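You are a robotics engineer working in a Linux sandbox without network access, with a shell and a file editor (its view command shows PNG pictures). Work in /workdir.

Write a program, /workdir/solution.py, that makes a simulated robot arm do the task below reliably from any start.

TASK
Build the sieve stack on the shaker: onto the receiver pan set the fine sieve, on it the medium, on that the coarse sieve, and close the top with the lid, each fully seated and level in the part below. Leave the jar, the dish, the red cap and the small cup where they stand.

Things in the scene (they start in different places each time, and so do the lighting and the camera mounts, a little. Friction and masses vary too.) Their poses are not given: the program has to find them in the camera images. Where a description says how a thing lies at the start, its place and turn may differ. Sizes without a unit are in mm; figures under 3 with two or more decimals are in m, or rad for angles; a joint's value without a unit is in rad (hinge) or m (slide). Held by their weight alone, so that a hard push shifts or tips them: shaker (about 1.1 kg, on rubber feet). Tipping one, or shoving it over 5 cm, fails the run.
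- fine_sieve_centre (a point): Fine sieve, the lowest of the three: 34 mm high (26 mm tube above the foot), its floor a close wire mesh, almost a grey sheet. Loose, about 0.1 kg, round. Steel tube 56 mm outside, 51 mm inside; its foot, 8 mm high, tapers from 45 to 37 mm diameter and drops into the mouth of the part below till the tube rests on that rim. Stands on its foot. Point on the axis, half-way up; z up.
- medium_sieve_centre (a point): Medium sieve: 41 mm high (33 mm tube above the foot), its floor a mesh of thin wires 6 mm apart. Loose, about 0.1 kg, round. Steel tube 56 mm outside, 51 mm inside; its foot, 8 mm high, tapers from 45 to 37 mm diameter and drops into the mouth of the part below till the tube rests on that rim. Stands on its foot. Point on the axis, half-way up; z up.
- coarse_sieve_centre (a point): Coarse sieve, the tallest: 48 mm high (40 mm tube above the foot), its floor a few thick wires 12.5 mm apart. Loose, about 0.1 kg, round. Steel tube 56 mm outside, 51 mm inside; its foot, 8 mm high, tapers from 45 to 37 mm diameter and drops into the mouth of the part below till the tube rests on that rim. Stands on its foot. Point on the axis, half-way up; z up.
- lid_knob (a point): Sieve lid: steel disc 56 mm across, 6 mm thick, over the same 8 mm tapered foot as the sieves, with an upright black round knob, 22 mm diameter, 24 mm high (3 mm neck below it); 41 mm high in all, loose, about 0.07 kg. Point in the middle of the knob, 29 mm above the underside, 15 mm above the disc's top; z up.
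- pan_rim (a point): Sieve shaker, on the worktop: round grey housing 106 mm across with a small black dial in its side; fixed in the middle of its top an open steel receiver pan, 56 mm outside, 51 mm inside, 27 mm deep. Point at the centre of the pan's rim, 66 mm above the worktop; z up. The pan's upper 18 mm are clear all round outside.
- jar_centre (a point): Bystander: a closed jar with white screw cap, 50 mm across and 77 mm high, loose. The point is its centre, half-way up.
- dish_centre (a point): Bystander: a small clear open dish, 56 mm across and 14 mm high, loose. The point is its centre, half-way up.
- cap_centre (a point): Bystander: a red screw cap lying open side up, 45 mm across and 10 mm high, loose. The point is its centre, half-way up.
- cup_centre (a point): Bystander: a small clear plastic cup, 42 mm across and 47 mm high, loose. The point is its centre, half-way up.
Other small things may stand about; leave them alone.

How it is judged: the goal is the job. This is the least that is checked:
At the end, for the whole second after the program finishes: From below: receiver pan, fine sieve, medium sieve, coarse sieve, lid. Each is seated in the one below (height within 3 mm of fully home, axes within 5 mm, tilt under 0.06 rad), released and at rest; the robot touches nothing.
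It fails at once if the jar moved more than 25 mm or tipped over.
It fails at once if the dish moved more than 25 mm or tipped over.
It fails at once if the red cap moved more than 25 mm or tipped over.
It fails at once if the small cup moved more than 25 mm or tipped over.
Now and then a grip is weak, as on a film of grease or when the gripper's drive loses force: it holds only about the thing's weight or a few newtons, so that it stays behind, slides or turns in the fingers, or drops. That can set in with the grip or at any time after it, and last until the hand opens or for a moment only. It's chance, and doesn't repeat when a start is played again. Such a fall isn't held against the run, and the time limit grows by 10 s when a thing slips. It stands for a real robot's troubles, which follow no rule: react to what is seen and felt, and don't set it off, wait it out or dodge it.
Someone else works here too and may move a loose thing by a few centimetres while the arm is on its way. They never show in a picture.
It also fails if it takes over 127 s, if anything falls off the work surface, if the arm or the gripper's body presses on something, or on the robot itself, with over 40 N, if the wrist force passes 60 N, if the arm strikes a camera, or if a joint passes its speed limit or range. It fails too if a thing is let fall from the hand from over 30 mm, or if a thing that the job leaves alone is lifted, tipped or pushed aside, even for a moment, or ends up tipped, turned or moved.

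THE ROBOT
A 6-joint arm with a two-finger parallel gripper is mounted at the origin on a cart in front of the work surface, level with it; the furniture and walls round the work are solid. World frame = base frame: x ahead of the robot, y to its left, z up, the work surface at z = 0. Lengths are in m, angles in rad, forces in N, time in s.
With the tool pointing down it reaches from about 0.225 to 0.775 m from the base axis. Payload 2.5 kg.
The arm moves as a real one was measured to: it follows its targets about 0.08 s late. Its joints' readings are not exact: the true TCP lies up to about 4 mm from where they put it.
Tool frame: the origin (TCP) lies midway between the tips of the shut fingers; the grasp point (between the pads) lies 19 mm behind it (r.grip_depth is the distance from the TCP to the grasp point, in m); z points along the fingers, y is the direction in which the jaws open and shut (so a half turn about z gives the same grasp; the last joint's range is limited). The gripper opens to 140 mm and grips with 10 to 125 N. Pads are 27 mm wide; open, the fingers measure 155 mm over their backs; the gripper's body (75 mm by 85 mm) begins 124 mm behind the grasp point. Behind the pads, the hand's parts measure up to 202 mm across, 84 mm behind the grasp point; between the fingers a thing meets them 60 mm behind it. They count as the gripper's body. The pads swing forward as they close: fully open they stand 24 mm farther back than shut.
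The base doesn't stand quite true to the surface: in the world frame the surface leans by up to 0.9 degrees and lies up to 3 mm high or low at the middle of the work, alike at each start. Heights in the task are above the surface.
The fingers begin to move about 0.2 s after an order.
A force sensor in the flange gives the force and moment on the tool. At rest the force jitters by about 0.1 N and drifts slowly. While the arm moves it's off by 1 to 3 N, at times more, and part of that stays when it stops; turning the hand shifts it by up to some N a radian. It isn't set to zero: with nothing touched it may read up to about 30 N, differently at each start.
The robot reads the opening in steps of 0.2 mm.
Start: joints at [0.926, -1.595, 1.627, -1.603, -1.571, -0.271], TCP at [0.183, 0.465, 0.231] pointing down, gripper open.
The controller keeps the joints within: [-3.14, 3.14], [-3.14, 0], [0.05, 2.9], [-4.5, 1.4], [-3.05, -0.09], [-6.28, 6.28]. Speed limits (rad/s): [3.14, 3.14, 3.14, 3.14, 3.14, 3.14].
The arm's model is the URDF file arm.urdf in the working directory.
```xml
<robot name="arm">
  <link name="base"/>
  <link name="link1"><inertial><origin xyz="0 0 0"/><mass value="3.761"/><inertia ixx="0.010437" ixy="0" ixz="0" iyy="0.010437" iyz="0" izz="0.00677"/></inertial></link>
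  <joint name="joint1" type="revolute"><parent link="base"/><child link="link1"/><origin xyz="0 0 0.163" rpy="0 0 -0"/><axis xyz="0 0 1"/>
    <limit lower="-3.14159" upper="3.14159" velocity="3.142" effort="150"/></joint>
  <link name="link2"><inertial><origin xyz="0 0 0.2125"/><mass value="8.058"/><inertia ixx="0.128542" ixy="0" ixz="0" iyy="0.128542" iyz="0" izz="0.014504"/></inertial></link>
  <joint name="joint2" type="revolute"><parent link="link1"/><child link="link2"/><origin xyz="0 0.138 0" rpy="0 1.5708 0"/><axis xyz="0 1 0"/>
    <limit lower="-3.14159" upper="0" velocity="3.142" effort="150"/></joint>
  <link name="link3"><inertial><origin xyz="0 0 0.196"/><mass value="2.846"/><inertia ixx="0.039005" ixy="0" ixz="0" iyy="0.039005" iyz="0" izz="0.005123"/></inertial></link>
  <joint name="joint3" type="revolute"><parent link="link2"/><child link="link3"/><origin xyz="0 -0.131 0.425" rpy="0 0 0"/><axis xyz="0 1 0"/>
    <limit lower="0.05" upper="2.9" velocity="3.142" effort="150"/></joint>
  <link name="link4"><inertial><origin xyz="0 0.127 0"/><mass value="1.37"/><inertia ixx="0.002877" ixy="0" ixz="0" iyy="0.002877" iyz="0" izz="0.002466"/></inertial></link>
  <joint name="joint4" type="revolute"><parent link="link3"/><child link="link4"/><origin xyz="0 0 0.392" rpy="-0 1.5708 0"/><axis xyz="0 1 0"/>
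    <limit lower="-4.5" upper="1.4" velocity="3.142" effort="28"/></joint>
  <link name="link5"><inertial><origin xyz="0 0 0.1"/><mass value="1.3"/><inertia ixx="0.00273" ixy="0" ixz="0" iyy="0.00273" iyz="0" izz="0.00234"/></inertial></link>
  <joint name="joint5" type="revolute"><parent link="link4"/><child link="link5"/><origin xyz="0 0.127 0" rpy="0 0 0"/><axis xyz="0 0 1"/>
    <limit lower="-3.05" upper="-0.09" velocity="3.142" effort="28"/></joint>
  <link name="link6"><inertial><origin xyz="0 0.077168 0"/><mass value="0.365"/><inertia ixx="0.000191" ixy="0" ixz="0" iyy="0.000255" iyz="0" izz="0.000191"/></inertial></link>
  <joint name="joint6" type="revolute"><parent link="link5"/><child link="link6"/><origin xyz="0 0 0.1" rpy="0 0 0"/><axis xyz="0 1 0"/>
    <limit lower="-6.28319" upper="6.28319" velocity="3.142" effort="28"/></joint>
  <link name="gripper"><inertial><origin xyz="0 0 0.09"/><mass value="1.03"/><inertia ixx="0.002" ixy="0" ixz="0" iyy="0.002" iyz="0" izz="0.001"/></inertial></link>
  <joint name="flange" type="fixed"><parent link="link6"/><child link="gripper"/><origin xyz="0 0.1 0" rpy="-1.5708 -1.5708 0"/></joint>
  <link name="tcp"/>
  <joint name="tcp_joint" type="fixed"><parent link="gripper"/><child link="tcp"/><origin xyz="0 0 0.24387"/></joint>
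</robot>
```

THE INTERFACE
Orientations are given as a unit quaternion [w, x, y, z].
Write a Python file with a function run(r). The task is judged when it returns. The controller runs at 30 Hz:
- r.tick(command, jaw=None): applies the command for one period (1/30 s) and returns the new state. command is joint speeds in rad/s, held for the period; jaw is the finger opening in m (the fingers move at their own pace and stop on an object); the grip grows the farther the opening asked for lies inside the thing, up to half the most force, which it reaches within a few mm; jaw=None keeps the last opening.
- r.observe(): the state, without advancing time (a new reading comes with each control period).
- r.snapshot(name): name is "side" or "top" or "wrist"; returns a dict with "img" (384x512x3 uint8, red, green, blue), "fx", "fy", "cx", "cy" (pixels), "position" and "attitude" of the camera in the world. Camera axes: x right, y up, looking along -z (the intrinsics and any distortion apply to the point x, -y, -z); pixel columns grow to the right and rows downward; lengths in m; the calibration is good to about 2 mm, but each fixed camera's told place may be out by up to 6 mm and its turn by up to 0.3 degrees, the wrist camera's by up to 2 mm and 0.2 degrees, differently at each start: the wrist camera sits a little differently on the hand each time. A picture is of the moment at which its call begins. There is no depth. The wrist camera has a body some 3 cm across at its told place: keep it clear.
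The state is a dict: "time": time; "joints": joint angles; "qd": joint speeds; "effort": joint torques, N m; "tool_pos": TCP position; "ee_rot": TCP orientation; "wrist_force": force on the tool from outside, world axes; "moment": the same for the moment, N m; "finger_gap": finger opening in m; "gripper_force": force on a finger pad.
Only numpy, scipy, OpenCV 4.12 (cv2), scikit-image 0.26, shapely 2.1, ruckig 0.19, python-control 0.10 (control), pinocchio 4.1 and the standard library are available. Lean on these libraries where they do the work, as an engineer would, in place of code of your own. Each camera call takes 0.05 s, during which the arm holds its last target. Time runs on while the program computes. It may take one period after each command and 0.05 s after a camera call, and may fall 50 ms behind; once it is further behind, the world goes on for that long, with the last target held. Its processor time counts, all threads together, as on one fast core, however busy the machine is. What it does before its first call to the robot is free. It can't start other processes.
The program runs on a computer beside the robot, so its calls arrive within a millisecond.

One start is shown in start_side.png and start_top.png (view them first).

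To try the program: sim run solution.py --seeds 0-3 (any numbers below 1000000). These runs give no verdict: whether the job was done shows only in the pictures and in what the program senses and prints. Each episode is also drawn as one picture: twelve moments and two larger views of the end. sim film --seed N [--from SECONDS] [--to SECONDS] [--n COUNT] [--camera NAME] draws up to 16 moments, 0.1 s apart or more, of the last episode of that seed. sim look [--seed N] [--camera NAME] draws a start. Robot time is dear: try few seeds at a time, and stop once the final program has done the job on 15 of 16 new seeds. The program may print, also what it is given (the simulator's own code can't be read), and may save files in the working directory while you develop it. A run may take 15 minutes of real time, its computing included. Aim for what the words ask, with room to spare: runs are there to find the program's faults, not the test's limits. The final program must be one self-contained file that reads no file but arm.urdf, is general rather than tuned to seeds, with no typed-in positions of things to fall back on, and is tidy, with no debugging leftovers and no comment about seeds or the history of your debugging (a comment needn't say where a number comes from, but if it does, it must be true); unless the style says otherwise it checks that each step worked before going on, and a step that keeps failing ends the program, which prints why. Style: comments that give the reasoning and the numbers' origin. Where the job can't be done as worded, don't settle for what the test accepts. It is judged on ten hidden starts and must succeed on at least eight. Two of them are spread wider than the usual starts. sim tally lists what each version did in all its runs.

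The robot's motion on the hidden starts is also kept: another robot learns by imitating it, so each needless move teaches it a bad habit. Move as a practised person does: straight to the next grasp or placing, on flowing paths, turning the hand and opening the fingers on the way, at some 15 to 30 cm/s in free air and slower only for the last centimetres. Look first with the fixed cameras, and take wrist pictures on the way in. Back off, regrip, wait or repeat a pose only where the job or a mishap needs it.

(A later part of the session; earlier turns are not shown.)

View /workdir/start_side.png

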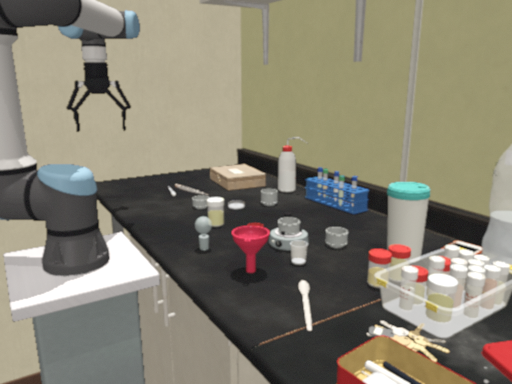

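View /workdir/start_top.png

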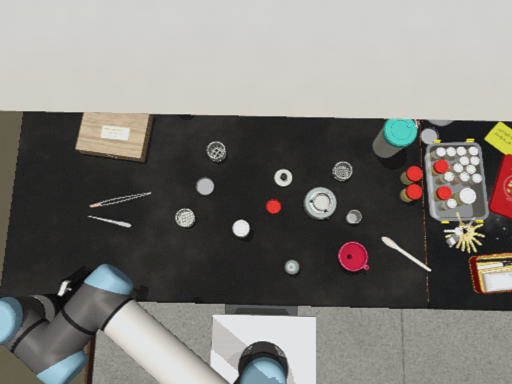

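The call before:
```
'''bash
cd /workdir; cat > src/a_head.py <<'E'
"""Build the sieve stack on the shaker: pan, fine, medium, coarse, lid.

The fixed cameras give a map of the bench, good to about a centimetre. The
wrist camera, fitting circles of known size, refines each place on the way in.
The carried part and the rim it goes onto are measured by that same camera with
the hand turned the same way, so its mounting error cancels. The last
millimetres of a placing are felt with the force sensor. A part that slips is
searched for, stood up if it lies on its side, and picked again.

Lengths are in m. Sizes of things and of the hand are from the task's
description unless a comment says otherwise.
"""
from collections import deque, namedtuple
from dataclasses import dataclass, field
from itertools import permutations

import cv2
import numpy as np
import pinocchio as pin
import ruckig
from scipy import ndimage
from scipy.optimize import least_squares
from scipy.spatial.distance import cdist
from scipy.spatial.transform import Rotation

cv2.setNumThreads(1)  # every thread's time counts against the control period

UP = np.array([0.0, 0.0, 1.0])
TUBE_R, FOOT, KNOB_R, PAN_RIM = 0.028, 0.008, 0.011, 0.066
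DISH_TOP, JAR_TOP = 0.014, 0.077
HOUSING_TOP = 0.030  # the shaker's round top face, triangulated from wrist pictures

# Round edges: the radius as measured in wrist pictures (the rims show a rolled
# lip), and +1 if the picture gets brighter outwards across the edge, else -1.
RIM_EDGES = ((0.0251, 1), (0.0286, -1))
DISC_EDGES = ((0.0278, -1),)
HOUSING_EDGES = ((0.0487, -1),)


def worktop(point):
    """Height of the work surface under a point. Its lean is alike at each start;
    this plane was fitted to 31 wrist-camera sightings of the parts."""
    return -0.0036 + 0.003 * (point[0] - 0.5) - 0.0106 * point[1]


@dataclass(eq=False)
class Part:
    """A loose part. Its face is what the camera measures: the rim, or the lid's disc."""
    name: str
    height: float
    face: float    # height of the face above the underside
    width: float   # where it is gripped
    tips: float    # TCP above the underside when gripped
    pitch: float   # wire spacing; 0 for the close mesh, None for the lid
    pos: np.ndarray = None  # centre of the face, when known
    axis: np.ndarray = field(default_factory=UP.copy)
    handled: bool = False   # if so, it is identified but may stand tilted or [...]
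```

View /workdir/m.png

```text
   lying [(0.95, array([0.591, 0.199, 0.022]), 25), (0.91, array([0.38 , 0.075, 0.022]), 350), (0.56, array([0.686, 0.097, 0.022]), 235), (0.58, array([0.462, 0.324, 0.022]), 300), (0.59, array([0.485, 0.202, 0.022]), 345), (0.49, array([0.663, 0.238, 0.022]), 65), (0.47, array([0.291, 0.1  , 0.022]), 125), (0.5, array([0.372, 0.451, 0.022]), 15), (0.5, array([0.302, 0.178, 0.022]), 110), (0.49, array([0.335, 0.388, 0.022]), 230)]
11 2 0.7325153579999999
   lying [(0.94, array([0.591, 0.201, 0.022]), 25), (0.72, array([0.513, 0.291, 0.022]), 80), (0.6, array([0.483, 0.201, 0.022]), 350), (0.55, array([0.447, 0.333, 0.022]), 185), (0.52, array([0.37 , 0.449, 0.022]), 10), (0.54, array([0.253, 0.087, 0.022]), 225), (0.5, array([0.349, 0.129, 0.022]), 305), (0.54, array([0.264, 0.21 , 0.022]), 100), (0.52, array([0.264, 0.321, 0.022]), 280), (0.52, array([0.243, 0.425, 0.022]), 170), (0.48, array([0.3  , 0.218, 0.022]), 110), (0.47, array([0.333, 0.384, 0.022]), 225), (0.49, array([0.414, 0.075, 0.022]), 165)]
11 3 0.998799054
   lying [(0.76, array([0.659, 0.187, 0.024]), 190), (0.69, array([0.538, 0.064, 0.024]), 260), (0.65, array([0.571, 0.19 , 0.024]), 45), (0.59, array([0.787, 0.172, 0.024]), 340), (0.63, array([0.565, 0.301, 0.024]), 25), (0.72, array([0.829, 0.278, 0.024]), 315), (0.48, array([0.74 , 0.295, 0.024]), 335), (0.55, array([0.682, 0.293, 0.024]), 195)]
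12 1 0.8006596419999994
   lying [(0.95, array([ 0.567, -0.249,  0.027]), 215), (0.59, array([ 0.576, -0.141,  0.027]), 50), (0.53, array([ 0.833, -0.192,  0.027]), 315), (0.55, array([ 0.69 , -0.054,  0.027]), 230), (0.52, array([ 0.534, -0.324,  0.027]), 320), (0.55, array([ 0.731, -0.216,  0.027]), 140), (0.61, array([ 0.836, -0.178,  0.027]), 110), (0.49, array([ 0.846, -0.046,  0.027]), 180), (0.46, array([ 0.569, -0.172,  0.027]), 230)]
12 2 0.5551744559999996
   lying [(0.93, array([0.657, 0.188, 0.025]), 130), (0.68, array([0.796, 0.175, 0.025]), 345), (0.59, array([ 0.661, -0.091,  0.025]), 145), (0.64, array([ 0.55 , -0.058,  0.025]), 90), (0.55, array([ 0.847, -0.055,  0.025]), 210), (0.53, array([0.798, 0.193, 0.025]), 35), (0.46, array([ 0.7  , -0.041,  0.025]), 275), (0.5, array([ 0.952, -0.151,  0.025]), 180), (0.48, array([ 0.952, -0.119,  0.025]), 180), (0.47, array([0.84 , 0.058, 0.025]), 185)]
12 3 0.38816133000000086
   lying [(0.94, array([0.624, 0.068, 0.023]), 200), (0.58, array([0.719, 0.3  , 0.023]), 10), (0.79, array([0.519, 0.312, 0.023]), 120), (0.57, array([0.696, 0.161, 0.023]), 120), (0.53, array([0.749, 0.179, 0.023]), 10), (0.52, array([0.522, 0.237, 0.023]), 345), (0.51, array([0.747, 0.195, 0.023]), 150), (0.48, array([0.425, 0.02 , 0.023]), 275), (0.48, array([0.723, 0.282, 0.023]), 240)]
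14 1 0.4359499539999998
   lying [(0.93, array([0.622, 0.069, 0.022]), 195), (0.66, array([0.522, 0.255, 0.022]), 10), (0.53, array([0.756, 0.153, 0.022]), 230), (0.47, array([0.63 , 0.405, 0.022]), 165), (0.47, array([0.75 , 0.168, 0.022]), 245), (0.5, array([0.664, 0.229, 0.022]), 120), (0.49, array([0.474, 0.33 , 0.022]), 40), (0.49, array([0.631, 0.169, 0.022]), 130), (0.51, array([0.633, 0.373, 0.022]), 230), (0.63, array([0.627, 0.051, 0.022]), 195), (0.48, array([0.765, 0.135, 0.022]), 235)]
14 2 0.5402377629999995
   lying [(0.98, array([0.622, 0.071, 0.024]), 200), (0.59, array([ 0.597, -0.115,  0.024]), 330), (0.79, array([0.52 , 0.257, 0.024]), 115), (0.52, array([0.714, 0.054, 0.024]), 125), (0.5, array([0.69 , 0.177, 0.024]), 265), (0.47, array([0.739, 0.174, 0.024]), 255), (0.75, array([0.429, 0.258, 0.024]), 230), (0.48, array([ 0.45 , -0.115,  0.024]), 330), (0.48, array([ 0.639, -0.052,  0.024]), 55), (0.5, array([ 0.579, -0.108,  0.024]), 130)]
14 3 0.5311666050000001
   lying [(0.8, array([0.628, 0.074, 0.022]), 30), (0.9, array([ 0.598, -0.106,  0.022]), 100), (0.45, array([0.736, 0.195, 0.022]), 20), (0.53, array([0.712, 0.057, 0.022]), 115), (0.51, array([0.751, 0.153, 0.022]), 225), (0.53, array([0.762, 0.128, 0.022]), 190), (0.63, array([0.525, 0.248, 0.022]), 120), (0.54, array([0.681, 0.167, 0.022]), 260), (0.55, array([0.633, 0.176, 0.022]), 255)]
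14 3 0.37798774500000043
   lying [(0.92, array([ 0.513, -0.129,  0.022]), 130), (0.65, array([0.354, 0.002, 0.022]), 100), (0.59, array([ 0.536, -0.024,  0.022]), 215), (0.75, array([0.444, 0.176, 0.022]), 110), (0.56, array([ 0.473, -0.022,  0.022]), 45), (0.53, array([ 0.359, -0.12 ,  0.022]), 70), (0.53, array([ 0.386, -0.129,  0.022]), 80), (0.53, array([ 0.731, -0.196,  0.022]), 55)]
13 3 0.3563051210000001
   lying [(0.88, array([ 0.538, -0.009,  0.023]), 280), (0.8, array([0.784, 0.02 , 0.023]), 345), (0.74, array([0.433, 0.048, 0.023]), 110), (0.78, array([0.442, 0.047, 0.023]), 120), (0.86, array([ 0.451, -0.258,  0.023]), 225), (0.61, array([ 0.745, -0.198,  0.023]), 70), (0.53, array([ 0.688, -0.039,  0.023]), 50), (0.57, array([0.691, 0.153, 0.023]), 225), (0.55, array([0.782, 0.164, 0.023]), 5), (0.51, array([ 0.442, -0.09 ,  0.023]), 80), (0.47, array([ 0.62 , -0.016,  0.023]), 125)]
10 3 0.4970715890000008
   lying [(0.65, array([ 0.516, -0.136,  0.024]), 350), (0.7, array([ 0.545, -0.018,  0.024]), 290), (0.57, array([ 0.356, -0.003,  0.024]), 275), (0.53, array([ 0.473, -0.03 ,  0.024]), 50), (0.46, array([ 0.387, -0.144,  0.024]), 325), (0.49, array([ 0.725, -0.196,  0.024]), 60)]
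13 3 0.3424981640000002
0 4 1299 0.0 0.17 [[0.25, 0.46], [0.65, 0.42]]
1 4 1371 0.0 0.16 [[0.25, 0.49]]
2 4 1657 0.0 0.15 [[0.26, 0.49]]
3 4 941 0.0 0.16 [[0.25, 0.47], [0.65, 0.41], [0.77, -0.04]]
4 4 905 0.0 0.16 [[0.25, 0.47], [0.65, 0.42]]
5 4 1715 0.0 0.15 [[0.26, 0.48]]
6 4 1061 0.0 0.18 [[0.26, 0.48], [0.65, 0.42]]
7 4 1003 0.0 0.17 [[0.25, 0.46], [0.65, 0.42]]
8 4 1536 0.0 0.17 [[0.26, 0.48]]
9 4 1757 -0.92 0.15 [[0.26, 0.49]]
10 4 1414 0.13 0.14 [[0.26, 0.47]]
11 4 1728 0.0 0.14 [[0.26, 0.49], [0.65, 0.42]]
12 4 1241 0.0 0.15 [[0.26, 0.49], [0.65, 0.42]]
13 4 879 0.0 0.15 [[0.25, 0.48], [0.65, 0.42]]
14 4 2135 0.0 0.15 [[0.26, 0.49]]
15 4 1364 0.0 0.14 [[0.26, 0.48]]
16 4 1458 0.0 0.16 [[0.26, 0.49], [0.65, 0.42]]
17 4 1050 0.0 0.14 [[0.25, 0.47]]
18 4 2050 0.0 0.15 [[0.26, 0.47]]
19 4 1449 0.0 0.15 [[0.26, 0.49]]
20 4 867 0.0 0.14 [[0.25, 0.46], [0.76, -0.07], [0.75, 0.13], [0.65, 0.43]]
21 4 945 0.0 0.14 [[0.25, 0.47], [0.77, -0.07]]
22 4 866 0.0 0.14 [[0.25, 0.47], [0.75, -0.05], [0.74, 0.15], [0.73, -0.25]]
23 4 1681 0.0 0.14 [[0.26, 0.46]]
```

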